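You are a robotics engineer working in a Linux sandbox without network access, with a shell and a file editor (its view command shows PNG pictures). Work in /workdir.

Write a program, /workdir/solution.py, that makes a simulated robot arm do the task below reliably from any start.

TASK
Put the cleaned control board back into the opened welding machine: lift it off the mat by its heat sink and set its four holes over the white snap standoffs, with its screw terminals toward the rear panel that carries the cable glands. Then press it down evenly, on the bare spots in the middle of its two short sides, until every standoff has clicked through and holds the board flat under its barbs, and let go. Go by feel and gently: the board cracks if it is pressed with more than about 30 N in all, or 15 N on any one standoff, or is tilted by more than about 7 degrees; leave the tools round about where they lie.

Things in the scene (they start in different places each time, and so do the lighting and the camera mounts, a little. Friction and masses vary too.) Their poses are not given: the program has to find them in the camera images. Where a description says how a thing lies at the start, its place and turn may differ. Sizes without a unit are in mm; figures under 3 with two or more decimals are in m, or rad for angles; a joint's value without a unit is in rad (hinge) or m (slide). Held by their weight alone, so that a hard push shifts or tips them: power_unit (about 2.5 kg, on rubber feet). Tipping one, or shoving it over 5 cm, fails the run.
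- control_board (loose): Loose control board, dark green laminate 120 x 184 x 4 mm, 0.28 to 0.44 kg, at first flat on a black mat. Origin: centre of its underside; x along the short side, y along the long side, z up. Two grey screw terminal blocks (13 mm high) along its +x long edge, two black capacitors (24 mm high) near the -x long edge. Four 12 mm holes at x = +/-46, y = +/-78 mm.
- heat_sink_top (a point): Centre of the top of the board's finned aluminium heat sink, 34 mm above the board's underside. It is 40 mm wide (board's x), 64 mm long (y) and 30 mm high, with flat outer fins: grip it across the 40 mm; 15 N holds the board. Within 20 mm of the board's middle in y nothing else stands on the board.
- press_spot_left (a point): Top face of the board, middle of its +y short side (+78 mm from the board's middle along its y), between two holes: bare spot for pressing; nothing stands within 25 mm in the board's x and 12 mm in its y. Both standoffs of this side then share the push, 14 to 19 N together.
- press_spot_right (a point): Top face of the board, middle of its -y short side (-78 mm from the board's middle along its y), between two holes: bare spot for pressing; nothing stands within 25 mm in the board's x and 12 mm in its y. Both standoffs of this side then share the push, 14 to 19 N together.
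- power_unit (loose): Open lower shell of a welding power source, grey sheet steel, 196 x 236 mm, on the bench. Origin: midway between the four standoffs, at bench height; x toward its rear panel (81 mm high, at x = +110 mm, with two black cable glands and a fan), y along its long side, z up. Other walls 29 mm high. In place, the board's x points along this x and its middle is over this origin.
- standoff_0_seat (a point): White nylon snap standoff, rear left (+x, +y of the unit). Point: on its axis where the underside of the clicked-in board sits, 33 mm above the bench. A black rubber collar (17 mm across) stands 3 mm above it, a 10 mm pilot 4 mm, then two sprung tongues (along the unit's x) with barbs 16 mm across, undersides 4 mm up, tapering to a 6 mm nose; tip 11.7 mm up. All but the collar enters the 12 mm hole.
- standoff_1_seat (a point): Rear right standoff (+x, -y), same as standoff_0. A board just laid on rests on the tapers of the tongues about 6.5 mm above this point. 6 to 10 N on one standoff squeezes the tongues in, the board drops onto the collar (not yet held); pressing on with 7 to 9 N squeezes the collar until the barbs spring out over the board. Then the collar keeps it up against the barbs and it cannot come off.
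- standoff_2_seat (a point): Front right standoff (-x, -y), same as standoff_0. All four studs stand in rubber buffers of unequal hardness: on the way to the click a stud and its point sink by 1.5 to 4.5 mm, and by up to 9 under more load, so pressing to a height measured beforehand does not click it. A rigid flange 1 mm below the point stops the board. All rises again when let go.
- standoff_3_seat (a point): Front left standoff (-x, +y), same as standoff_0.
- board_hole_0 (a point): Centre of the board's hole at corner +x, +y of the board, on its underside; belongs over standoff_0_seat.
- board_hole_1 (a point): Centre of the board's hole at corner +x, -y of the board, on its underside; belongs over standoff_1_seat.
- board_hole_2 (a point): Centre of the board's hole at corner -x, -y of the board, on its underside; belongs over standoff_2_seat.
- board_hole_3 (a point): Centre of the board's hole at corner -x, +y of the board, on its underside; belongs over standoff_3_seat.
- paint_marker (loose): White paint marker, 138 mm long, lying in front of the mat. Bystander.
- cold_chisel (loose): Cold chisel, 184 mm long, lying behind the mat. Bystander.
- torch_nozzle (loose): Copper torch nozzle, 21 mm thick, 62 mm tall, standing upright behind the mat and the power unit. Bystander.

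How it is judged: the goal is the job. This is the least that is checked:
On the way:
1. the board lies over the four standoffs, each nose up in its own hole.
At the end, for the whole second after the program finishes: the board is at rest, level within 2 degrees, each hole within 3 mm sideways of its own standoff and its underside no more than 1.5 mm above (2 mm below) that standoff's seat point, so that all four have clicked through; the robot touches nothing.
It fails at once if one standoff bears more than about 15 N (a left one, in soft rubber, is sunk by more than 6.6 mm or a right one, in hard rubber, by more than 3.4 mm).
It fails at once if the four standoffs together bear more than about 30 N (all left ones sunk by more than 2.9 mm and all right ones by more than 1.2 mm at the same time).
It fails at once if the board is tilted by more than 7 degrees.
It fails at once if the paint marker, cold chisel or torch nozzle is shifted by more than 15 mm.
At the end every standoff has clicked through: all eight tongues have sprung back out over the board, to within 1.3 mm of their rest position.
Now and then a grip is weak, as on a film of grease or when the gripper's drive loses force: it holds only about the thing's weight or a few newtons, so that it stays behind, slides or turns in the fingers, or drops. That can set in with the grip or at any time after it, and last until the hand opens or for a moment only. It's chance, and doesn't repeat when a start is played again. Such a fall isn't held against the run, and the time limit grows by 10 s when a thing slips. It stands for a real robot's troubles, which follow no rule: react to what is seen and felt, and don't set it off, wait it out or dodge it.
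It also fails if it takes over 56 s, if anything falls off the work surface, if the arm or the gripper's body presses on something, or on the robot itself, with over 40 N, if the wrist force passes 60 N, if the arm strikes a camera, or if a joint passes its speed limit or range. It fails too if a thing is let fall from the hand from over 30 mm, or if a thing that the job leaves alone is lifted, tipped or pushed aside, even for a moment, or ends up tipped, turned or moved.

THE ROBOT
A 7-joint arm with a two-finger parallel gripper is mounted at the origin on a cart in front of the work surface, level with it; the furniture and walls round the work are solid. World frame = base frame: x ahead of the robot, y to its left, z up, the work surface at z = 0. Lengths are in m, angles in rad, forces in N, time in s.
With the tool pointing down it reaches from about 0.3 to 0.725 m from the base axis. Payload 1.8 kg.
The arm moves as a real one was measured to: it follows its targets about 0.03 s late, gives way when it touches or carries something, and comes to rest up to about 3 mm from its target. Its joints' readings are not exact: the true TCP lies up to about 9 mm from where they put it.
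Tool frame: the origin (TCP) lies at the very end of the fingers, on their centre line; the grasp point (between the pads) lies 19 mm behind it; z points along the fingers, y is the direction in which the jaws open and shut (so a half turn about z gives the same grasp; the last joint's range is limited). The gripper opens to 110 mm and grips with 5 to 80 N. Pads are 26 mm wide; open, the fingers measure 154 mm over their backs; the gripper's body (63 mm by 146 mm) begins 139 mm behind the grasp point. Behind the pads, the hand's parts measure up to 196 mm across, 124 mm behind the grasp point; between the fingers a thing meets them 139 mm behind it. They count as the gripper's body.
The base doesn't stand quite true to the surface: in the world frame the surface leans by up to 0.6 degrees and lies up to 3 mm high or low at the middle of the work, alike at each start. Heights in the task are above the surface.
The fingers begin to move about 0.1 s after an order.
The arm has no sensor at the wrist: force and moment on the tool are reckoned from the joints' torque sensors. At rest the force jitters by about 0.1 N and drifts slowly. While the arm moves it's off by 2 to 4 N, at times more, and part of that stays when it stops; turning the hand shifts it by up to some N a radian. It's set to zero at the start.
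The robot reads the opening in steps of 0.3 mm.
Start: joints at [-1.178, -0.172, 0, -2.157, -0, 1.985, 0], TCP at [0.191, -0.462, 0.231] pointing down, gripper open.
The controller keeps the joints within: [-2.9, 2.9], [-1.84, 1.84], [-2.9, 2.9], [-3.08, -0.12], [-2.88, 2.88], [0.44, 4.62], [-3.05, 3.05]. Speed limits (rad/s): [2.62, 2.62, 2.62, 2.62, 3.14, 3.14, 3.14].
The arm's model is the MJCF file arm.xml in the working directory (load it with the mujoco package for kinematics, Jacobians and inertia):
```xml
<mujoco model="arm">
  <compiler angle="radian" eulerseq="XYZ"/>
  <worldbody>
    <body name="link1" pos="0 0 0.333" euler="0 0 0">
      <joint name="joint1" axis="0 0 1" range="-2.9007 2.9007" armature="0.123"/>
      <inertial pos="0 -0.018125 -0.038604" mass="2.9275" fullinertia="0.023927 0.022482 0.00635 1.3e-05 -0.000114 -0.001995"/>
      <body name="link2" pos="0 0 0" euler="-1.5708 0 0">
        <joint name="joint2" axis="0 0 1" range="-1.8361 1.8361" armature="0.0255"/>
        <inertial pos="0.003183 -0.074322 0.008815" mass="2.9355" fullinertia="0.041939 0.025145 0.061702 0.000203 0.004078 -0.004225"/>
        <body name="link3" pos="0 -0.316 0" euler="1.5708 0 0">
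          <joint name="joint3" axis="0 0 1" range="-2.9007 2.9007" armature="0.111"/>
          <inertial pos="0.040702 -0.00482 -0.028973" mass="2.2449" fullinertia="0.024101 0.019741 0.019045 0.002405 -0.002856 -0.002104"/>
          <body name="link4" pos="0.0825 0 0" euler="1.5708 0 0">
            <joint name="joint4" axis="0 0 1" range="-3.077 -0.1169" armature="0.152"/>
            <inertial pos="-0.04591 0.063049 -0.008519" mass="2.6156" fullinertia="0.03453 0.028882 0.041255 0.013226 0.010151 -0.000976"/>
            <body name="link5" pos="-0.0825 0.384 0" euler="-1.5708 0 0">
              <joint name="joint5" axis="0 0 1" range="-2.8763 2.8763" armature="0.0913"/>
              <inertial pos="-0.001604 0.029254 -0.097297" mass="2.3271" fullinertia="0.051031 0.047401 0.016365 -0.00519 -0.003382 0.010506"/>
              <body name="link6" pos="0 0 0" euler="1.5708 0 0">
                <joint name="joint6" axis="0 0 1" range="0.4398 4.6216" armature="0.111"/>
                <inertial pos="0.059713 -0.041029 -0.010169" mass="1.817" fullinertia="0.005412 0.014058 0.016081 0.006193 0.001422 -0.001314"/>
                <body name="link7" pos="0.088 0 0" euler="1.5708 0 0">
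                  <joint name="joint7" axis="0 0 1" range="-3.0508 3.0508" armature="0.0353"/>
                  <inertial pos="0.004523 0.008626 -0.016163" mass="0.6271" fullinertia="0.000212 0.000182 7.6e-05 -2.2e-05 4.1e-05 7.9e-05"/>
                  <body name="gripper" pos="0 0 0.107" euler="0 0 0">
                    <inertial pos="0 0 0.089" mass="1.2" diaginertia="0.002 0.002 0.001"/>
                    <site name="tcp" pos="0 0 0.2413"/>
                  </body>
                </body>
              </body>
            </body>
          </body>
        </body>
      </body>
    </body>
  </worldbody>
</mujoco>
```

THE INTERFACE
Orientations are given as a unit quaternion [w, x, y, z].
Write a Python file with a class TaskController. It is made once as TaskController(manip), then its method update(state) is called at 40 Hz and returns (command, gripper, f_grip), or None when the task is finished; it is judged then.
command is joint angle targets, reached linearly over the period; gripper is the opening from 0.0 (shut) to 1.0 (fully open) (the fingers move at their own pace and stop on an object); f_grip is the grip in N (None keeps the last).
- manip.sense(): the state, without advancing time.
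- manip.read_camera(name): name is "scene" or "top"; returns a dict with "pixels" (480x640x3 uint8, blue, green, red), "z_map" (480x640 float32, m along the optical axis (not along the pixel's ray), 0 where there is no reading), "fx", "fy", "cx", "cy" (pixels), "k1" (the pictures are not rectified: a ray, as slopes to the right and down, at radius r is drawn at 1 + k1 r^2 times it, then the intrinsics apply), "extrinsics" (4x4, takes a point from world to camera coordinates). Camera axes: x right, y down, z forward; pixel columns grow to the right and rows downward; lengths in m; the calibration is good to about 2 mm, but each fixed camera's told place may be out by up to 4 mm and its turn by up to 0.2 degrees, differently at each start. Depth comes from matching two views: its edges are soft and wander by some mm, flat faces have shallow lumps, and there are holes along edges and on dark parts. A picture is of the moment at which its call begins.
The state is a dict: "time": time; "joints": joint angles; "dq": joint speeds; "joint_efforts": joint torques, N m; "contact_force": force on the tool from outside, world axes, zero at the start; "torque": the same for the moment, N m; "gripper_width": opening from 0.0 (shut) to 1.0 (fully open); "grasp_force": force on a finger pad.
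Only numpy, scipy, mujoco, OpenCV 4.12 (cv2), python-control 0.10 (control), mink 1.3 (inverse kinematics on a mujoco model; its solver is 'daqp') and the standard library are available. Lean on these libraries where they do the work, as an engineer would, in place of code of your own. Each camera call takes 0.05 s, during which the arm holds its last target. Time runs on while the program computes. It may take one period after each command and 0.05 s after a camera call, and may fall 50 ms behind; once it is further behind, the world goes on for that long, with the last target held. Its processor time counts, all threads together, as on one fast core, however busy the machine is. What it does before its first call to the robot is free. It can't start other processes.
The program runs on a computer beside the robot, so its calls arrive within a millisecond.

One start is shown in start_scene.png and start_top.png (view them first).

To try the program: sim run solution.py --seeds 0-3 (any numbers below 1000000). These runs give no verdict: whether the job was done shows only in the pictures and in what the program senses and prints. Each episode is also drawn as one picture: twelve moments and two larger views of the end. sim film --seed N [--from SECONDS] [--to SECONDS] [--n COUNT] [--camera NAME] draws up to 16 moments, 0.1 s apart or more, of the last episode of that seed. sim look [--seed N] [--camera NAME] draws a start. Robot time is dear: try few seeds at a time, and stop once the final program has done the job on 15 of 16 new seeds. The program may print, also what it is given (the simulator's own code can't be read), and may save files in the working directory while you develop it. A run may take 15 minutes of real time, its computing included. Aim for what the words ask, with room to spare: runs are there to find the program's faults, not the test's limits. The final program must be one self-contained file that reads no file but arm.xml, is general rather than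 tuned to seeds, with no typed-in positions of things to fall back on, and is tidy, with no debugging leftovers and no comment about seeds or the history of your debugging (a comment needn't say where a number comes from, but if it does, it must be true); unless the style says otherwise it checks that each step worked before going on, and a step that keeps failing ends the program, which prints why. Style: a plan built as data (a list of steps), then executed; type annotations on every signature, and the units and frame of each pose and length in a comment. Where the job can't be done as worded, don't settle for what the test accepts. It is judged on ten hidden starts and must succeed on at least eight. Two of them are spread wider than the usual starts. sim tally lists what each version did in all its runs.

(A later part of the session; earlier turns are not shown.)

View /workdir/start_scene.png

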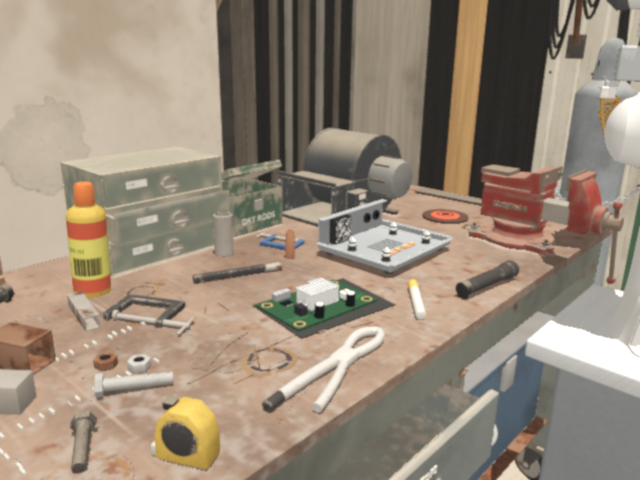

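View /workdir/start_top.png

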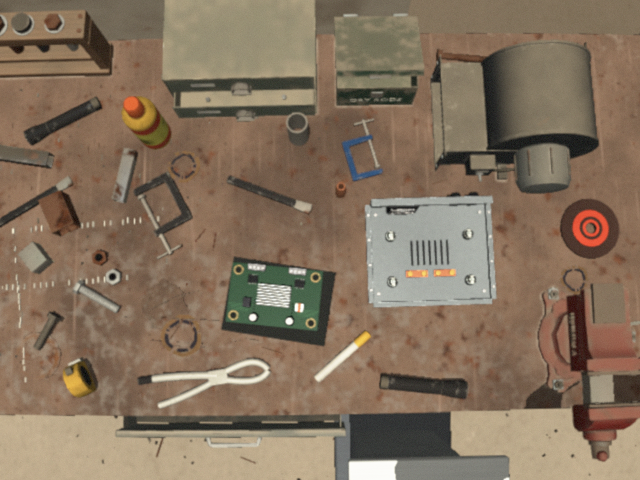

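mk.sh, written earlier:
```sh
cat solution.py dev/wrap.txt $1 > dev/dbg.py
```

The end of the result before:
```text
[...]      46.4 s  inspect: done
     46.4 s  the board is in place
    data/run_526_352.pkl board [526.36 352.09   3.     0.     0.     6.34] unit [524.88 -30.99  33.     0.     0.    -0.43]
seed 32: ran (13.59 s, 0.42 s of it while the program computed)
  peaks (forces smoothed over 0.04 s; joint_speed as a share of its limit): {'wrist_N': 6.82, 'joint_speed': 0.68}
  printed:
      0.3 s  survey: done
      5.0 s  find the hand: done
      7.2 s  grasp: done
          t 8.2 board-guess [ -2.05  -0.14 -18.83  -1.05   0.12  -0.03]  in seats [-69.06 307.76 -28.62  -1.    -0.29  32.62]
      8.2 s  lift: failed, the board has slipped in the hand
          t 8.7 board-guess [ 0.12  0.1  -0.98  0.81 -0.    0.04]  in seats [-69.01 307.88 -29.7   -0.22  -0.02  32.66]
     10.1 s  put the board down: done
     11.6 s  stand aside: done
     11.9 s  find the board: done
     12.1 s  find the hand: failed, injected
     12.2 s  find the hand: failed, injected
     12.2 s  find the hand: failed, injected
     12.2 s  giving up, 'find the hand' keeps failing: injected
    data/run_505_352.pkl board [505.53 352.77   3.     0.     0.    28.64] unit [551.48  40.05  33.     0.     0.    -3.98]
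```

```bash
cd /workdir; python - <<'E'
import pickle,cv2,numpy as np,solution as S
r=[]
for fn in ('data/run_543_401.pkl','data/run_531_399.pkl','data/run_472_335.pkl'):
    d=pickle.load(open(fn,'rb'));f=d['frames'][2][2];v=S.View('top',f,d['ext']['top'])
    tip=S.drawn_in(d['mat'][:3,3]+[0,0,.08],.62);s=np.linalg.inv(d['ext']['top'])[:3,3]-tip;T=S.pose(tip,(-.45-np.arctan2(s[1],s[2]),0,0))@S.pose(rotvec=(0,0,np.pi/2))@S.DOWNWARD
    m=v.match(S.FINGERS,T,14);print(m[0]-v.project(tip),m[1]);o=v.project(tip).astype(int)-70
    r.append(cv2.resize(np.vstack([x[o[1]:o[1]+140,o[0]:o[0]+140] for x in (f['pixels'],cv2.merge([np.clip(v.channels['amber']*900,0,255).astype('u1')]*3))]),None,fx=4,fy=4))
cv2.imwrite('pics/b.png',np.hstack(r))
E
```

View /workdir/pics/b.png

```text
[  1.71690072 -14.        ] 0.5483956336975098
[3.23163471 2.8553743 ] 0.9529833793640137
[0.54090788 2.81708122] 0.9603001475334167
```

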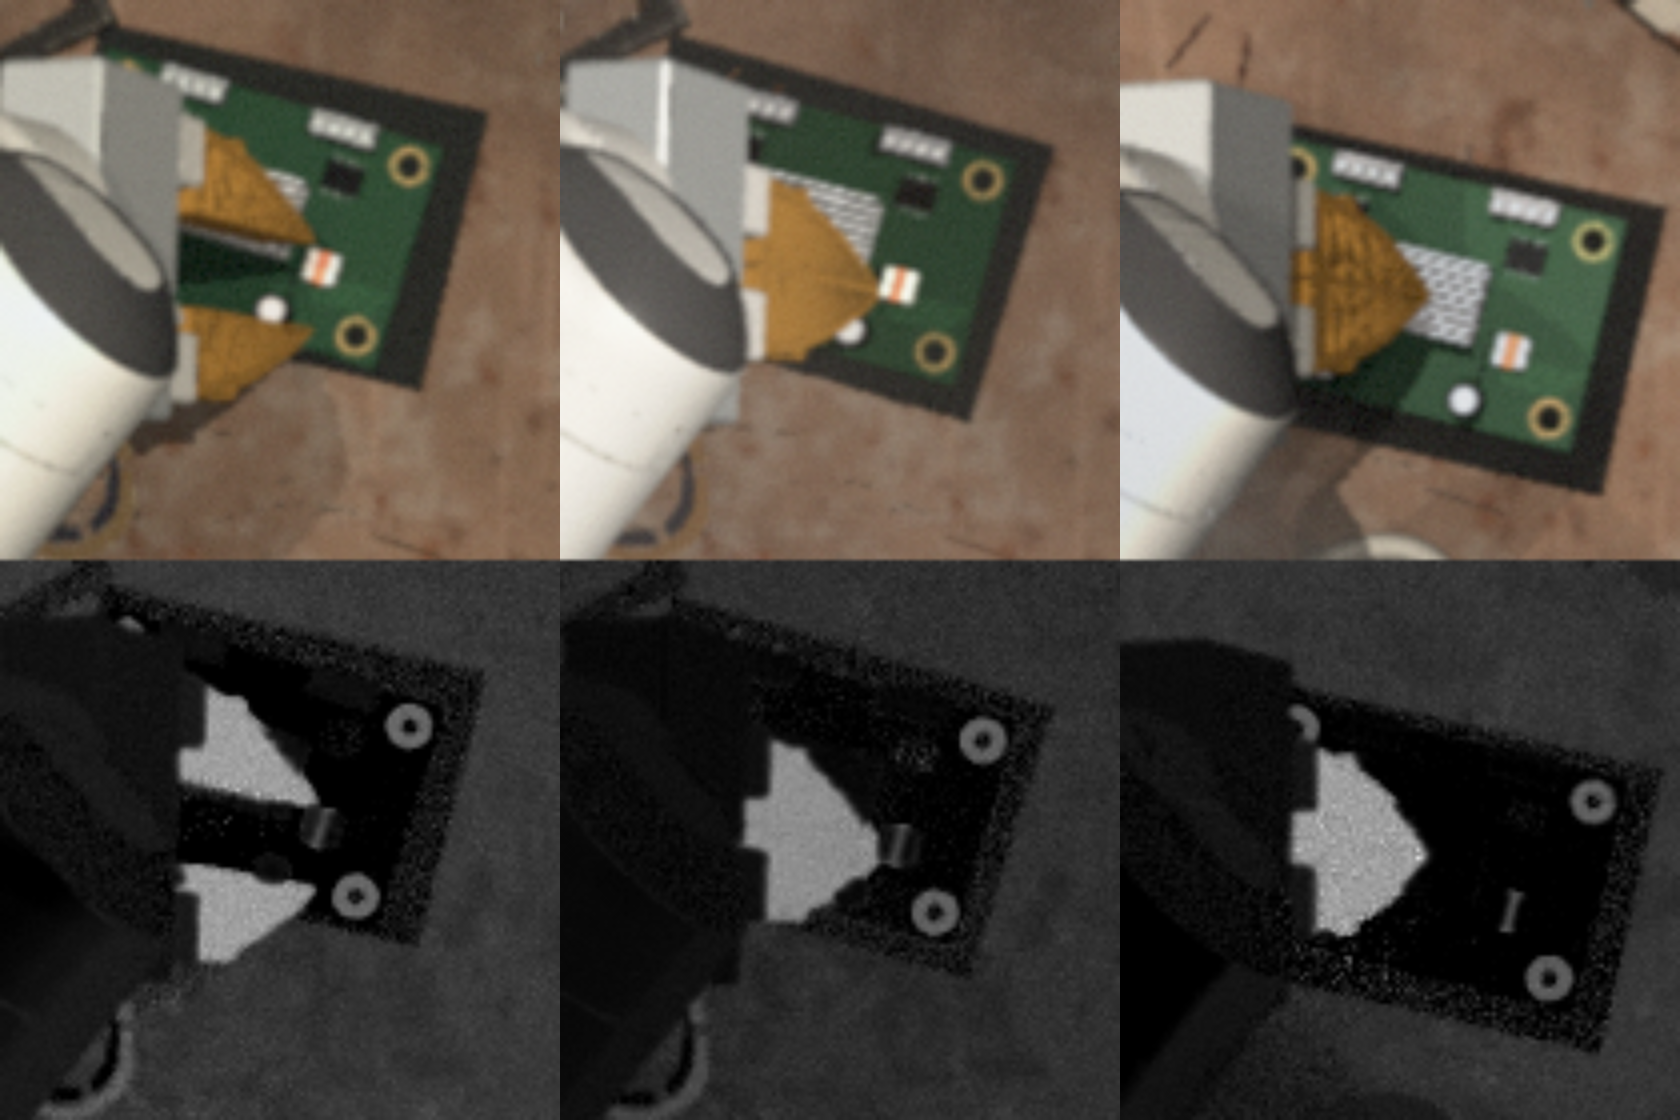

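```bash
cd /workdir; sed -i "s/st\['time'\]>9 and j.holding():/j.arm.watch and j.held_board()[2,3]>.05:/; s/if s.t0 is None and st\['time'\]>10: s.t0/if s.t0 is None and j.arm.watch and j.held_board()[1,3]<j.mat[1,3]-.08: s.t0/; s/s.t0+.04: return r\[0\],.37/s.t0+.06: return r[0],.37/" dev/inj.txt
for p in "27 b" "32 d"; do set -- $p; sh dev/mk.sh dev/inj.txt; echo "MODE='$2'" >> dev/dbg.py; sim run dev/dbg.py --seeds $1 | grep -vE "shift|drawn|1 run" | cut -c1-140; done
```

```bash
cd /workdir; sed -n '1,75p;395,900p' solution.py
```

```text
seed 27: ran (31.81 s, 0.73 s of it while the program computed)
  peaks (forces smoothed over 0.04 s; joint_speed as a share of its limit): {'wrist_N': 22.04, 'joint_speed': 0.68}
  printed:
      0.3 s  survey: done
      5.1 s  find the hand: done
      7.3 s  grasp: done
          t 8.2 board-guess [-1.34  0.62 -0.06 -0.13 -0.    0.06]  in seats [ 35.28 348.29 -10.93  -0.    -0.07 -11.66]
      8.2 s  lift: done
          t 11.6 board-guess [ -1.98   2.68 -10.78   0.08   0.5    0.09]  in seats [-2.06  2.38 14.15  0.05  0.55  0.04]
     11.6 s  carry: done
          t 12.5 board-guess [-0.14  0.18 -0.03 -0.11  0.22 -0.1 ]  in seats [-0.81  0.72 18.01 -0.01  0.25 -0.08]
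     12.5 s  align: done
          t 14.0 board-guess [ 0.25 -0.02 -0.27  0.08  0.21  0.02]  in seats [-0.25  0.32  6.05 -0.01  0.47 -0.07]
     14.0 s  set down: done
          t 15.5 board-guess [-0.34  0.43 -0.09  0.06  0.14 -0.05]  in seats [-0.34  0.43  6.41  0.06  0.14 -0.05]
     15.5 s  release: done
    pressed with 21 N, the side stays 5.5 mm lower
     22.5 s  press left: done
    pressed with 21 N, the side stays 5.9 mm lower
     28.9 s  press right: done
     30.2 s  stand aside: done
    tongue spans (mm): [16. nan 16. 16.]
     30.4 s  inspect: done
     30.4 s  the board is in place
    data/run_543_401.pkl board [543.9  401.7    3.     0.     0.   -15.64] unit [484.25  58.09  33.     0.     0.    -3.95]
seed 32: ran (36.22 s, 0.52 s of it while the program computed)
  peaks (forces smoothed over 0.04 s; joint_speed as a share of its limit): {'wrist_N': 21.83, 'joint_speed': 0.68}
  printed:
      0.3 s  survey: done
      5.0 s  find the hand: done
      7.2 s  grasp: done
          t 8.2 board-guess [-2.03 -0.21  0.05 -0.31  0.04  0.01]  in seats [-68.65 307.91 -10.75  -0.26  -0.17  32.66]
      8.2 s  lift: done
     10.6 s  carry: failed, injected
          t 10.9 board-guess [-2.33  1.18 -1.72  0.62 -0.01  0.03]  in seats [-16.93  64.89  22.95   0.75   0.26   5.88]
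     15.3 s  put the board down: done
     16.6 s  stand aside: done
     16.9 s  find the board: done
     19.6 s  find the hand: done
    pressed with 21 N, the side stays 5.6 mm lower
     26.6 s  press left: done
    pressed with 21 N, the side stays 5.8 mm lower
     33.3 s  press right: done
     34.6 s  stand aside: done
    tongue spans (mm): [17. 17. 18. 17.]
     34.8 s  inspect: done
     34.8 s  the board is in place
    data/run_505_352.pkl board [505.53 352.77   3.     0.     0.    28.64] unit [552.43  39.67  33.     0.     0.    -3.98]
```

```text
"""Put the control board back on the welding machine's snap standoffs and click it home.

Units are m, rad, N and s unless a comment says otherwise. A pose is a 4x4 matrix that takes
points from a thing's own frame into one of these frames:
  bench frame  the world as the cameras see it, with z = 0 on the work surface
  arm frame    the world as the joint readings put it (off the bench frame by a measured shift)
The job is the list PLAN at the end of this file; TaskController executes it.
"""
from __future__ import annotations

from collections import Counter, deque
from collections.abc import Callable, Generator, Iterator, Sequence
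from contextlib import suppress
from dataclasses import dataclass
from functools import partial
from typing import Any

import cv2
import mink
import mujoco
import numpy as np
from scipy.optimize import least_squares
from scipy.spatial.transform import Rotation

Array = np.ndarray
Ticks = Iterator[None]  # an action that yields once per control period

DT = 0.025  # s, control period

# Board (m, board frame: origin in the middle of its underside).
BOARD_HALF = np.array([0.060, 0.092])
BOARD_THICKNESS = 0.004
HOLES = np.array([[0.046, 0.078, 0], [0.046, -0.078, 0], [-0.046, -0.078, 0], [-0.046, 0.078, 0]])
RINGS = HOLES + [0, 0, BOARD_THICKNESS]  # centres of the gold rings round the holes
SINK_WIDTH = 0.040
GRIP_POINT = np.array([0, 0, 0.010])  # where the TCP goes for the grip
PRESS_LEFT = np.array([0, 0.078, BOARD_THICKNESS])
PRESS_RIGHT = np.array([0, -0.078, BOARD_THICKNESS])

# Power unit (m, its own frame): the outline of its shell with the rims, and its four sides' normals.
UNIT_OUTLINE = np.array([[x, y, 0] for x in (-0.097, 0.124) for y in (-0.129, 0.129)])
SIDES = np.array([[1, 0, 0], [0, 1, 0], [-1, 0, 0], [0, -1, 0]])
RIM_CLEARANCE = 0.007  # m, kept between the rims and the rising board

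# Heights of the board's underside (m, bench frame).
MAT_Z = 0.003
SEAT_Z = 0.033  # clicked in
REST_Z = SEAT_Z + 0.0065  # laid loosely on the tongues
HOVER_Z = SEAT_Z + 0.018  # just clear of the standoffs' tips
LOW_CARRY_Z = 0.058  # clears the low walls and the standoffs
HIGH_CARRY_Z = 0.100  # also clears the rear panel and the nozzle

# Hand.
DOWNWARD = np.diag([1.0, -1.0, -1.0, 1.0])  # pose of a tool pointing down, in a frame with z up
FULL_OPENING = 0.110  # m
SINK_OPENING = 0.066  # m, leaves room on both sides of the heat sink
GRIP_FORCE = 25.0  # N
TRAVEL_Z = 0.30  # m, bench frame: TCP height that a swing over the bench bends toward
SWING_SPEEDS = np.array([1.7, 1.0, 1.7, 1.2, 2.0, 1.6, 2.1])  # rad/s, the joints' top speeds in a swing

# Touch.
SET_DOWN_FORCE = 6.5  # N, the board's weight and a light push
PRESS_FORCES = (21.0, 23.0)  # N on one side, which needs up to 19; the second only if it did not click
CLICK_DROP = 0.0047  # m, least lasting drop of a side that has clicked; onto the collars it is 0.0035


class StepFailed(Exception):
    """A step's check did not pass; the message says why."""


def require(condition: bool, reason: str) -> None:
    if not condition:
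        raise StepFailed(reason)


        board = fit_pose(top.sight(RING, board, RINGS, 8), RINGS, board, LEVEL_SPREAD, "board")
        seats = rough_unit(top, cloud)
        seats = fit_pose(top.sight(STANDOFF["top"], seats, HOLES, 10), HOLES, seats, LEVEL_SPREAD, "power unit")
        board, seats = levelled(board, MAT_Z), levelled(seats, SEAT_Z)
        rings = top.sight(RING, board, RINGS, 2) + scene.sight(RING, board, RINGS, 9)
        studs = top.sight(STANDOFF["top"], seats, HOLES, 2) + scene.sight(STANDOFF["scene"], seats, HOLES, 9)
        require(len(rings) >= 5 and len(studs) >= 6, "the scene camera sees too little of the parts")

        # Adjust both things in the plane and both cameras in space until all sightings agree.
        told = [view.extrinsics for view in views]
        pivot = pose((board[:3, 3] + seats[:3, 3]) / 2)
        camera_spread = np.repeat([0.006, 0.008], 3)  # m and rad

        def adjust(x: Array) -> tuple[Array, Array]:
            for view, extrinsics, change in zip(views, told, x[6:].reshape(2, 6) * camera_spread):
                view.extrinsics = extrinsics @ pivot @ pose(change[:3], change[3:]) @ np.linalg.inv(pivot)
            return board @ flat_pose(*x[:3] * 0.01, 0), seats @ flat_pose(*x[3:6] * 0.01, 0)

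        def residuals(x: Array) -> Array:
            new_board, new_seats = adjust(x)
            errors = np.r_[misfits(rings, apply(new_board, RINGS)), misfits(studs, apply(new_seats, HOLES))]
            return np.r_[errors.ravel() / PIXEL_NOISE, x[6:]]

        fit = least_squares(residuals, np.zeros(18), loss="soft_l1", ftol=1e-4, max_nfev=40)
        require(np.percentile(np.abs(fit.fun), 80) < 2, "the two cameras do not agree")
        new_board, new_seats = adjust(fit.x)
        self.extrinsics = {view.name: view.extrinsics for view in views}
        return new_board, new_seats, cloud[::2, ::2].reshape(-1, 3)

    def track_board(self, guess: Array) -> Array:
        """Pose (bench frame) of the board near a guessed pose, from which it may have pitched or sunk."""
        top, scene = self.look()

        # The far rings are often hidden, so the pitch comes from the outline in the scene view.
        pitches = np.radians(np.arange(-16, 17, 2))
        scores = np.array([scene.match(BOARD, guess @ pose(rotvec=(pitch, 0, 0)), 12)[1] for pitch in pitches])
        best = 1 + int(scores[1:-1].argmax())
        pitch = pitches[best] + peak_offset(scores[best - 1:best + 2]) * (pitches[1] - pitches[0])
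        pitched = guess @ pose(rotvec=(pitch, 0, 0))
        pixel, score = scene.match(BOARD, pitched, 12)
        require(score > 0.6, "the board is not where it should be")

        def residuals(shift: Array) -> Array:
            return np.r_[scene.project(apply(pitched, np.r_[0, shift])) - pixel, 10 * shift[0]]

        pitched = pitched @ pose(np.r_[0, least_squares(residuals, np.zeros(2)).x])
        rings = top.sight(RING, pitched, RINGS, 6) + scene.sight(RING, pitched, RINGS, 4)
        return fit_pose(rings, RINGS, pitched, HELD_SPREAD, "board")

    def find_board(self) -> Array:
        """Board pose (bench frame) wherever it lies, with the arm out of the way."""
        top, scene = self.look()
        board = rough_board(top, bench_cloud(top))
        spread = np.repeat([0.01, 0.05], 3)  # m and rad
        rings = top.sight(RING, board, RINGS, 8)
        board = fit_pose(rings, RINGS, board, spread, "board")
        return fit_pose(rings + scene.sight(RING, board, RINGS, 6), RINGS, board, spread, "board")

    def find_seats(self, guess: Array) -> Array:
        """Pose (bench frame) of the seats near a guessed pose; needs three bare standoffs."""
        studs = self.look()[0].sight(STANDOFF["top"], guess, HOLES, 6)
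        return levelled(fit_pose(studs, HOLES, guess, LEVEL_SPREAD, "power unit"), SEAT_Z)

    def tongue_spans(self, seats: Array) -> Array:
        """Span (m) of each standoff's tongues over the board; NaN where a shadow's edge spoils the view."""
        top = self.look()[0]
        require(len(top.sight(RING, seats, RINGS, 2)) >= 3, "the board is not on the standoffs")
        spans = []
        for ring in RINGS:
            score, span = max((top.match(sprite, seats @ pose(ring), 2)[1], span)
                              for span, sprite in TONGUES.items())
            spans.append(span if score > 0.9 else np.nan)
        return np.array(spans)

    def finger_shift(self, guess: Array, spread: Array, names: tuple[str, ...]) -> Array:
        """Shift (m, bench frame) of the shut fingers from a guessed tool pose, seen by these cameras.

        spread is how far the guess may be off along the tool's own axes (m).
        """
        sightings = []
        for view in self.look():
            if view.name in names:
                pixel, score = view.match(FINGERS, guess, 14)
                require(score > 0.65, f"the fingers are not in the {view.name} view")
                sightings.append(Sighting(view, 0, pixel))

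        def residuals(x: Array) -> Array:
            return np.r_[misfits(sightings, apply(guess, spread * x[None])).ravel() / (2 * PIXEL_NOISE), x]

        fit = least_squares(residuals, np.zeros(3))
        require(np.abs(fit.fun).max() < 6, "the fingers are not where the joints put them")
        return guess[:3, :3] @ (spread * fit.x)


# --------------------------------------------------------------------------------------- arm

class Arm:
    """Motion and touch. Tool poses taken and given are in the bench frame."""

    def __init__(self) -> None:
        model = mujoco.MjModel.from_xml_path("arm.xml")
        self.configuration = mink.Configuration(model)
        self.tool_task = mink.FrameTask("tcp", "site", position_cost=1.0, orientation_cost=0.5)
        self.elbow_task = mink.PostureTask(model, cost=[0, 0, 0.1, 0, 0, 0, 0])  # elbow upright
        self.elbow_task.set_target(np.zeros(7))
        self.limits = [mink.ConfigurationLimit(model, min_distance_from_limits=0.03)]
        self.shift = np.zeros(3)  # m, from the arm frame to the bench frame
        self.state: dict[str, Any] = {}
        self.joints = np.zeros(7)  # rad, where the joints should be
        self.trim = np.zeros(7)  # rad, added to the targets to make up for sag and friction
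        self.sent: deque[Array] = deque(maxlen=3)  # the oldest is what the arm should have reached
        self.opening = FULL_OPENING  # m, ordered
        self.watch: Callable[[], None] | None = None  # a check made every period

    @property
    def width(self) -> float:
        """Measured opening (m)."""
        return self.state["gripper_width"] * FULL_OPENING

    @property
    def lift_force(self) -> float:
        """Upward force on the tool (N)."""
        return float(self.state["contact_force"][2])

    @property
    def pad_push(self) -> float:
        """Push (N) on the tips of the shut fingers, of which each pad feels half."""
        return 2 * float(self.state["grasp_force"])

    def tool_at(self, joints: Array) -> Array:
        self.configuration.update(joints)
        return pose(self.shift) @ self.configuration.get_transform_frame_to_world("tcp", "site").as_matrix()

    def tool(self) -> Array:
        """Tool pose by the joint readings."""
        return self.tool_at(self.state["joints"])

    def goal(self) -> Array:
        """Tool pose last ordered."""
        return self.tool_at(self.joints)

    def solve(self, tool: Array, seed: Array) -> Array:
        """Joint angles near the seed (rad) that give a tool pose."""
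        self.configuration.update(seed)
        self.tool_task.set_target(mink.SE3.from_matrix(pose(-self.shift) @ tool))
        for _ in range(60):
            velocity = mink.solve_ik(self.configuration, [self.tool_task, self.elbow_task], 1.0, "daqp",
                                     damping=1e-4, limits=self.limits)
            self.configuration.integrate_inplace(velocity / max(1.0, np.abs(velocity).max() / 0.3), 1.0)
            if np.abs(self.tool_task.compute_error(self.configuration)).max() < 5e-5:
                return self.configuration.q.copy()
        raise StepFailed(f"the arm cannot reach {np.round(tool[:3, 3], 3)}")

    def tick(self, trimming: bool = False) -> Ticks:
        """Let one period pass; trimming slowly takes out what the joints fall short by."""
        if trimming and self.sent:
            self.trim = np.clip(self.trim + 0.1 * (self.sent[0] - self.state["joints"]), -0.01, 0.01)
        self.sent.append(self.joints)
        yield
        if self.watch:
            self.watch()

    def wait(self, duration: float, trimming: bool = False) -> Ticks:
        for _ in range(round(duration / DT)):
            yield from self.tick(trimming)

    def swing(self, end: Array, arch: float) -> Ticks:
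        """Joint move to these angles (rad), its middle bending up toward a TCP height of arch (m)."""
        knots = [self.joints, end]
        for place, joints in ((1, self.joints), (2, end)):
            tool = self.tool_at(joints)
            if tool[2, 3] < arch:
                tool[:3, 3] = drawn_in(np.r_[tool[:2, 3], arch], 0.52)
            knots.insert(place, self.solve(tool, joints))

        def path(duration: float) -> Array:
            u = smooth_shares(duration)
            return np.c_[(1 - u)**3, 3 * u * (1 - u)**2, 3 * u**2 * (1 - u), u**3] @ knots

        peak = np.abs(np.diff(path(1.0), axis=0) / DT / SWING_SPEEDS).max()
        for joints in path(max(1.2, peak)):
            self.joints = joints
            yield from self.tick()

    def move(self, end: Array, acceleration: float = 0.4, max_force: float = 14.0) -> Ticks:
        """Straight move at this peak acceleration (m/s^2); fails if the force changes by max_force (N)."""
        start = self.goal()
        force = self.state["contact_force"]
        duration = max(0.3, np.sqrt(5.8 * np.linalg.norm(end[:3, 3] - start[:3, 3]) / acceleration),
                       np.linalg.norm(turn_between(start, end)) / 0.6)
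        for share in smooth_shares(duration):
            self.joints = self.solve(blend(start, end, share), self.joints)
            yield from self.tick()
            require(np.linalg.norm(self.state["contact_force"] - force) < max_force, "the hand met something")

    def creep(self, velocity: float, travel: float,
              until: Callable[[], bool] | None = None) -> Generator[None, None, Array]:
        """Move vertically (m/s, up positive) by at most travel (m): until a condition, or else in free air.

        Returns a row for each period: tool height (m), lift_force and pad_push (N).
        """
        start = self.goal()
        trace = []
        for period in range(1, 1 + round(travel / abs(velocity * DT))):
            self.joints = self.solve(raised(start, velocity * DT * period), self.joints)
            yield from self.tick(trimming=until is None)
            trace.append((self.tool()[2, 3], self.lift_force, self.pad_push))
            if until and until():
                break
        return np.array(trace)

    def zero_force(self, speed: float) -> Generator[None, None, float]:
        """The lift_force (N) read while creeping 5 mm down through free air at this speed (m/s)."""
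        trace = yield from self.creep(-speed, 0.005)
        return float(trace[len(trace) // 4:, 1].mean())

    def touch_down(self, travel: float) -> Ticks:
        """Lower what the hand holds, by at most travel (m), until something bears it."""
        zero = yield from self.zero_force(0.012)
        yield from self.creep(-0.012, travel, lambda: self.lift_force - zero > SET_DOWN_FORCE)

    def push_down(self, force: float) -> Generator[None, None, tuple[float, float]]:
        """Push with the shut fingers up to force (N) and ease off again.

        Returns the tool's heights (m) at the first and at the last touch.
        """
        def reached(level: float) -> bool:
            by_joints = self.lift_force - zero  # coarser than the pads, but bounds them both ways
            return bool(np.clip(self.pad_push, by_joints - 3, by_joints + 4) > level)

        def touch_height(trace: Array) -> float:
            """Height (m) at which the pads' push first passes 1.5 N."""
            first = int((trace[:, 2] > 1.5).argmax())
            rows = trace[max(first - 1, 0):first + 1]
            return float(np.interp(1.5, rows[:, 2], rows[:, 0]))

        zero = yield from self.zero_force(0.012)
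        down = yield from self.creep(-0.012, 0.036, lambda: reached(force - 4))
        yield from self.creep(-0.005, 0.008, lambda: reached(force))
        yield from self.wait(0.15)
        up = yield from self.creep(0.02, 0.035, lambda: self.pad_push < 0.5)
        return touch_height(down), touch_height(up[::-1])

    def set_opening(self, opening: float) -> Ticks:
        """Order an opening (m) and give the fingers time to get there."""
        self.opening = opening
        yield from self.wait(0.5)


# --------------------------------------------------------------------------------------- job

class Job:
    """The steps' actions and what they have found out. All poses are in the bench frame."""

    def __init__(self, manip: Any) -> None:
        self.arm = Arm()
        self.eyes = Eyes(manip)
        self.arm.state = manip.sense()
        self.home = self.arm.joints = np.array(self.arm.state["joints"])  # rad, clear of both views
        self.board = np.eye(4)  # where the board was last seen
        self.mat = np.eye(4)  # where it lay at first
        self.seats = np.eye(4)  # where it belongs
        self.bench = np.zeros((0, 3))  # m, points on the bench and what stands on it
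        self.grip = np.eye(4)  # tool pose in the board's frame

    def held_board(self) -> Array:
        """Board pose by the joint readings, while it is in the hand."""
        return self.arm.tool() @ np.linalg.inv(self.grip)

    def move_board(self, board: Array, acceleration: float = 0.3) -> Ticks:
        yield from self.arm.move(board @ self.grip, acceleration)

    def holding(self) -> bool:
        return self.arm.opening == 0 and abs(self.arm.width - SINK_WIDTH) < 0.005

    def check_grip(self) -> None:
        require(self.holding(), "the heat sink is not between the fingers")

    def sight_held(self) -> Generator[None, None, float]:
        """Look at the board in the hand and note how it sits there; returns how far it has moved (m)."""
        yield from self.arm.wait(0.3, trimming=True)
        expected = self.held_board()
        self.board = self.eyes.track_board(expected)
        self.grip = np.linalg.inv(self.board) @ self.arm.tool()
        return float(np.abs(hole_errors(self.board, expected)).max())

    def on_noses(self) -> bool:
        """Whether the board, as last seen, has each nose in its hole."""
        errors = hole_errors(self.board, levelled(self.seats, REST_Z))
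        return bool(np.abs(errors[:, :2]).max() < 0.003 and errors[:, 2].max() < 0.0035)

    def survey(self) -> Ticks:
        self.board, self.seats, self.bench = self.eyes.survey()
        self.mat = self.board
        yield

    def find_board(self) -> Ticks:
        self.board = self.eyes.find_board()
        with suppress(StepFailed):  # standoffs hidden by the board are taken to be where they were
            self.seats = self.eyes.find_seats(self.seats)
        yield

    def find_hand(self) -> Ticks:
        """Show the shut fingers to both cameras above the board, to learn where they really are."""
        def wrist_angles(turn: float) -> Array:
            """Last joint (rad) at the board and at the seats, for a tool yaw of turn to the board."""
            yaw = wrap(yaw_of(self.board) + turn - azimuths[0]) + azimuths[0]
            return azimuths - [yaw, yaw + wrap(yaw_of(self.seats) - yaw_of(self.board))]

        azimuths = np.array([np.arctan2(p[1, 3], p[0, 3]) for p in (self.board, self.seats)])
        turn = -np.pi / 2  # this way round, the tab on the wrist hides no ring from the top camera
        if np.abs(wrist_angles(turn)).max() > 2.85:
            turn = min((turn, -turn), key=lambda t: np.abs(wrist_angles(t)).max())
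        self.grip = pose(GRIP_POINT, (0, 0, turn)) @ DOWNWARD
        seed = np.r_[azimuths[0], self.home[1:6], wrist_angles(turn)[0]]

        # With the jaws along x, lean the hand to the left of the top camera's line of sight.
        tip = drawn_in(self.board[:3, 3] + [0, 0, 0.08], 0.62)
        sight = np.linalg.inv(self.eyes.extrinsics["top"])[:3, 3] - tip
        lean = -0.45 - np.arctan2(sight[1], sight[2])
        yaw = -np.pi / 2 if seed[6] > azimuths[0] else np.pi / 2
        shown = pose(tip, (lean, 0, 0)) @ pose(rotvec=(0, 0, yaw)) @ DOWNWARD
        self.arm.opening = 0.0
        yield from self.arm.swing(self.arm.solve(shown, np.r_[seed[:6], azimuths[0] - yaw]), TRAVEL_Z)
        yield from self.arm.wait(0.25)
        self.arm.shift += self.eyes.finger_shift(self.arm.tool(), np.full(3, 0.01), ("top", "scene"))
        yield from self.arm.swing(self.arm.solve(self.board @ pose((0, 0, 0.045)) @ self.grip, seed), 0.0)

    def grasp(self) -> Ticks:
        self.arm.opening = SINK_OPENING
        yield from self.arm.wait(0.35, trimming=True)
        yield from self.move_board(self.board, 0.2)
        yield from self.arm.wait(0.2, trimming=True)
        yield from self.arm.set_opening(0.0)
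        self.check_grip()

    def way_out(self, board: Array) -> Array:
        """Shortest shift (m, bench frame) that brings a board on the bench out from under the unit's rim."""
        if board[2, 3] > 0.015:
            return np.zeros(3)
        corners = apply(np.linalg.inv(self.seats) @ board, box(60, 92, 0, 0))
        rim = apply(self.seats, UNIT_OUTLINE)
        ways = [(UNIT_OUTLINE @ axis).max() - (corners @ axis).min() for axis in SIDES]
        ways += [(apply(np.linalg.inv(board), rim) @ axis).max() + np.abs(axis[:2]) @ BOARD_HALF
                 for axis in SIDES]
        directions = np.vstack([SIDES @ self.seats[:3, :3].T, SIDES @ board[:3, :3].T])
        return max(0.0, min(ways) + RIM_CLEARANCE) * directions[np.argmin(ways)]

    def lift(self) -> Ticks:
        self.arm.watch = self.check_grip
        shift = self.way_out(self.board)
        if shift.any():
            yield from self.move_board(raised(self.board, 0.004))
            yield from self.move_board(raised(pose(shift) @ self.board, 0.004))
        yield from self.move_board(raised(pose(shift) @ self.board, 0.02))
        slip = yield from self.sight_held()
        require(slip < 0.006, "the board has slipped in the hand")
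        require(self.arm.state["grasp_force"] > GRIP_FORCE / 2, "the grip is weak")

    def carry_height(self, start: Array, end: Array) -> float:
        """Height of the board's underside (m) that clears all that stands on its way."""
        def within(frame: Array, points: Array, half: Array) -> Array:
            return (np.abs(apply(np.linalg.inv(frame), points)[:, :2]) < half).all(1)

        tall = self.bench[self.bench[:, 2] > 0.022]
        tall = tall[~within(self.mat, tall, BOARD_HALF + 0.005) & ~within(self.seats, tall, np.array([0.115, 0.145]))]
        panel = np.array([[x, y, 0] for x in (0.095, 0.125) for y in np.linspace(-0.125, 0.125, 26)])
        tall = np.vstack([tall, apply(self.seats, panel)])
        blocked = any(within(blend(start, end, share), tall, BOARD_HALF + 0.015).any()
                      for share in np.linspace(0, 1, 20))
        return HIGH_CARRY_Z if blocked else LOW_CARRY_Z

    def carry_to(self, place: Array) -> Ticks:
        start = self.held_board()
        height = max(self.carry_height(start, place), start[2, 3])
        yield from self.move_board(levelled(start, height))
        yield from self.move_board(levelled(place, height), 0.5)

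    def carry(self) -> Ticks:
        yield from self.carry_to(self.seats)
        yield from self.sight_held()

    def align(self) -> Ticks:
        """Hover over the standoffs and correct by sight until each hole is over its nose."""
        hover = levelled(self.seats, HOVER_Z)
        self.arm.watch = self.check_grip
        for _ in range(5):
            require(tilt_of(self.grip) < np.radians(10), "the board has turned in the hand")
            yield from self.move_board(hover, 0.2)
            yield from self.sight_held()
            errors = np.abs(hole_errors(self.board, hover)).max(0)
            if (errors < [0.0012, 0.0012, 0.0025]).all():
                return
        raise StepFailed("the holes do not come to rest over the standoffs")

    def set_down(self) -> Ticks:
        yield from self.arm.touch_down(0.015)
        yield from self.arm.wait(0.1)
        self.board = self.eyes.track_board(self.held_board())
        require(self.on_noses(), "a nose is not in its hole")

    def let_go(self) -> Ticks:
        """Open the hand and draw it back until the fingers are above the heat sink."""
        self.arm.watch = None
        yield from self.arm.set_opening(SINK_OPENING)
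        yield from self.arm.move(self.arm.goal() @ pose((0, 0, -0.04)), max_force=30.0)

    def release(self) -> Ticks:
        # The jaws are centred on the heat sink, which shows where the hand is at this end of the bench.
        self.arm.shift += apply(self.board, GRIP_POINT) - self.arm.tool()[:3, 3]
        yield from self.let_go()
        self.board = self.eyes.track_board(levelled(self.seats, REST_Z))
        require(self.on_noses(), "the board has left the standoffs")

    def press(self, spot: Array) -> Ticks:
        """Press on a spot (m, board frame) with the shut fingers until its two standoffs click."""
        def above(height: float) -> Array:
            """Tool pose with the TCP this high (m) over the spot of a loosely laid board."""
            turn = np.copysign(np.pi / 2, yaw_of(self.grip))
            return levelled(self.seats, REST_Z + height) @ pose(spot, (0, 0, turn)) @ DOWNWARD

        self.arm.opening = 0.0
        yield from self.arm.move(above(0.04), 0.6)
        yield from self.arm.wait(0.15, trimming=True)
        with suppress(StepFailed):  # only a refinement: the hand's place is known to a few mm already
            self.arm.shift += self.eyes.finger_shift(self.arm.tool(), np.array([0.005, 0.0007, 0.005]), ("scene",))
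        start = -np.inf  # m, height of the spot before it was pressed
        for force in PRESS_FORCES:
            yield from self.arm.move(above(0.010))
            first, last = yield from self.arm.push_down(force)
            start = max(start, first)
            print(f"pressed with {force:.0f} N, the side stays {1e3 * (start - last):.1f} mm lower")
            if start - last > CLICK_DROP:
                break
        yield from self.arm.move(above(0.04))
        was_down = last < SEAT_Z + BOARD_THICKNESS + 0.004  # a side that had clicked before drops no further
        require(start - last > CLICK_DROP or was_down, "the side does not stay down")

    def stand_aside(self) -> Ticks:
        """Take the arm up and to the right, where it hides neither the board nor the unit."""
        self.arm.watch = None
        x, y = self.seats[0, 3], min(self.seats[1, 3], self.mat[1, 3]) - 0.17
        seed = np.r_[np.arctan2(y, x), self.home[1:6], self.arm.joints[6]]
        aside = pose((x, y, TRAVEL_Z - 0.03), (0, 0, seed[0] - seed[6])) @ DOWNWARD
        yield from self.arm.swing(self.arm.solve(aside, seed), TRAVEL_Z)
        yield from self.arm.wait(0.1)

    def inspect(self) -> Ticks:
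        spans = self.eyes.tongue_spans(self.seats)
        print("tongue spans (mm):", np.round(1e3 * spans))
        require(not (spans < 0.0125).any(), "a standoff's tongues have not sprung out over the board")
        yield

    def put_down(self) -> Ticks:
        """Free the hand; a board that still hangs in it is first laid on the mat or the standoffs."""
        self.arm.watch = None
        self.arm.joints = self.arm.state["joints"]  # stop pushing against whatever was met
        if self.holding():
            with suppress(StepFailed):  # unseen, it is taken to sit in the hand as before
                yield from self.sight_held()
            self.board = self.held_board()
            if self.board[2, 3] > MAT_Z + 0.004 and not self.on_noses():
                self.arm.watch = self.check_grip
                places = (raised(pose(self.way_out(self.mat)) @ self.mat, 0.010), levelled(self.seats, HOVER_Z))
                distances = [np.linalg.norm(place[:2, 3] - self.board[:2, 3]) for place in places]
                place = places[np.argmin(distances)]
                if min(distances) > 0.02:
                    yield from self.carry_to(place)
                yield from self.move_board(place)
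                yield from self.arm.touch_down(0.018)
        yield from self.let_go()


# -------------------------------------------------------------------------------------- plan

@dataclass(frozen=True)
class Step:
    name: str
    action: Callable[[Job], Ticks]  # raises StepFailed if its check does not pass
    recovery: tuple[Step, ...] = ()  # done after a failure
    resume: str = ""  # the step of PLAN to go on from after that; by default this one again
    skip_if: Callable[[Job], bool] | None = None
    tries: int = 3


STAND_ASIDE = Step("stand aside", Job.stand_aside)
START_OVER = (Step("put the board down", Job.put_down), STAND_ASIDE, Step("find the board", Job.find_board))
handling = partial(Step, recovery=START_OVER, resume="find the hand")

PLAN = [
    Step("survey", Job.survey),
    Step("find the hand", Job.find_hand),
    handling("grasp", Job.grasp, skip_if=Job.on_noses),
    handling("lift", Job.lift, skip_if=Job.on_noses),
    handling("carry", Job.carry, skip_if=Job.on_noses),
    handling("align", Job.align, skip_if=Job.on_noses),
    Step("set down", Job.set_down, resume="align", skip_if=Job.on_noses),
    handling("release", Job.release, skip_if=lambda job: not job.holding()),
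    Step("press left", partial(Job.press, spot=PRESS_LEFT), tries=2),
    Step("press right", partial(Job.press, spot=PRESS_RIGHT), tries=2),
    STAND_ASIDE,
    Step("inspect", Job.inspect, tries=2),
]


class TaskController:
```

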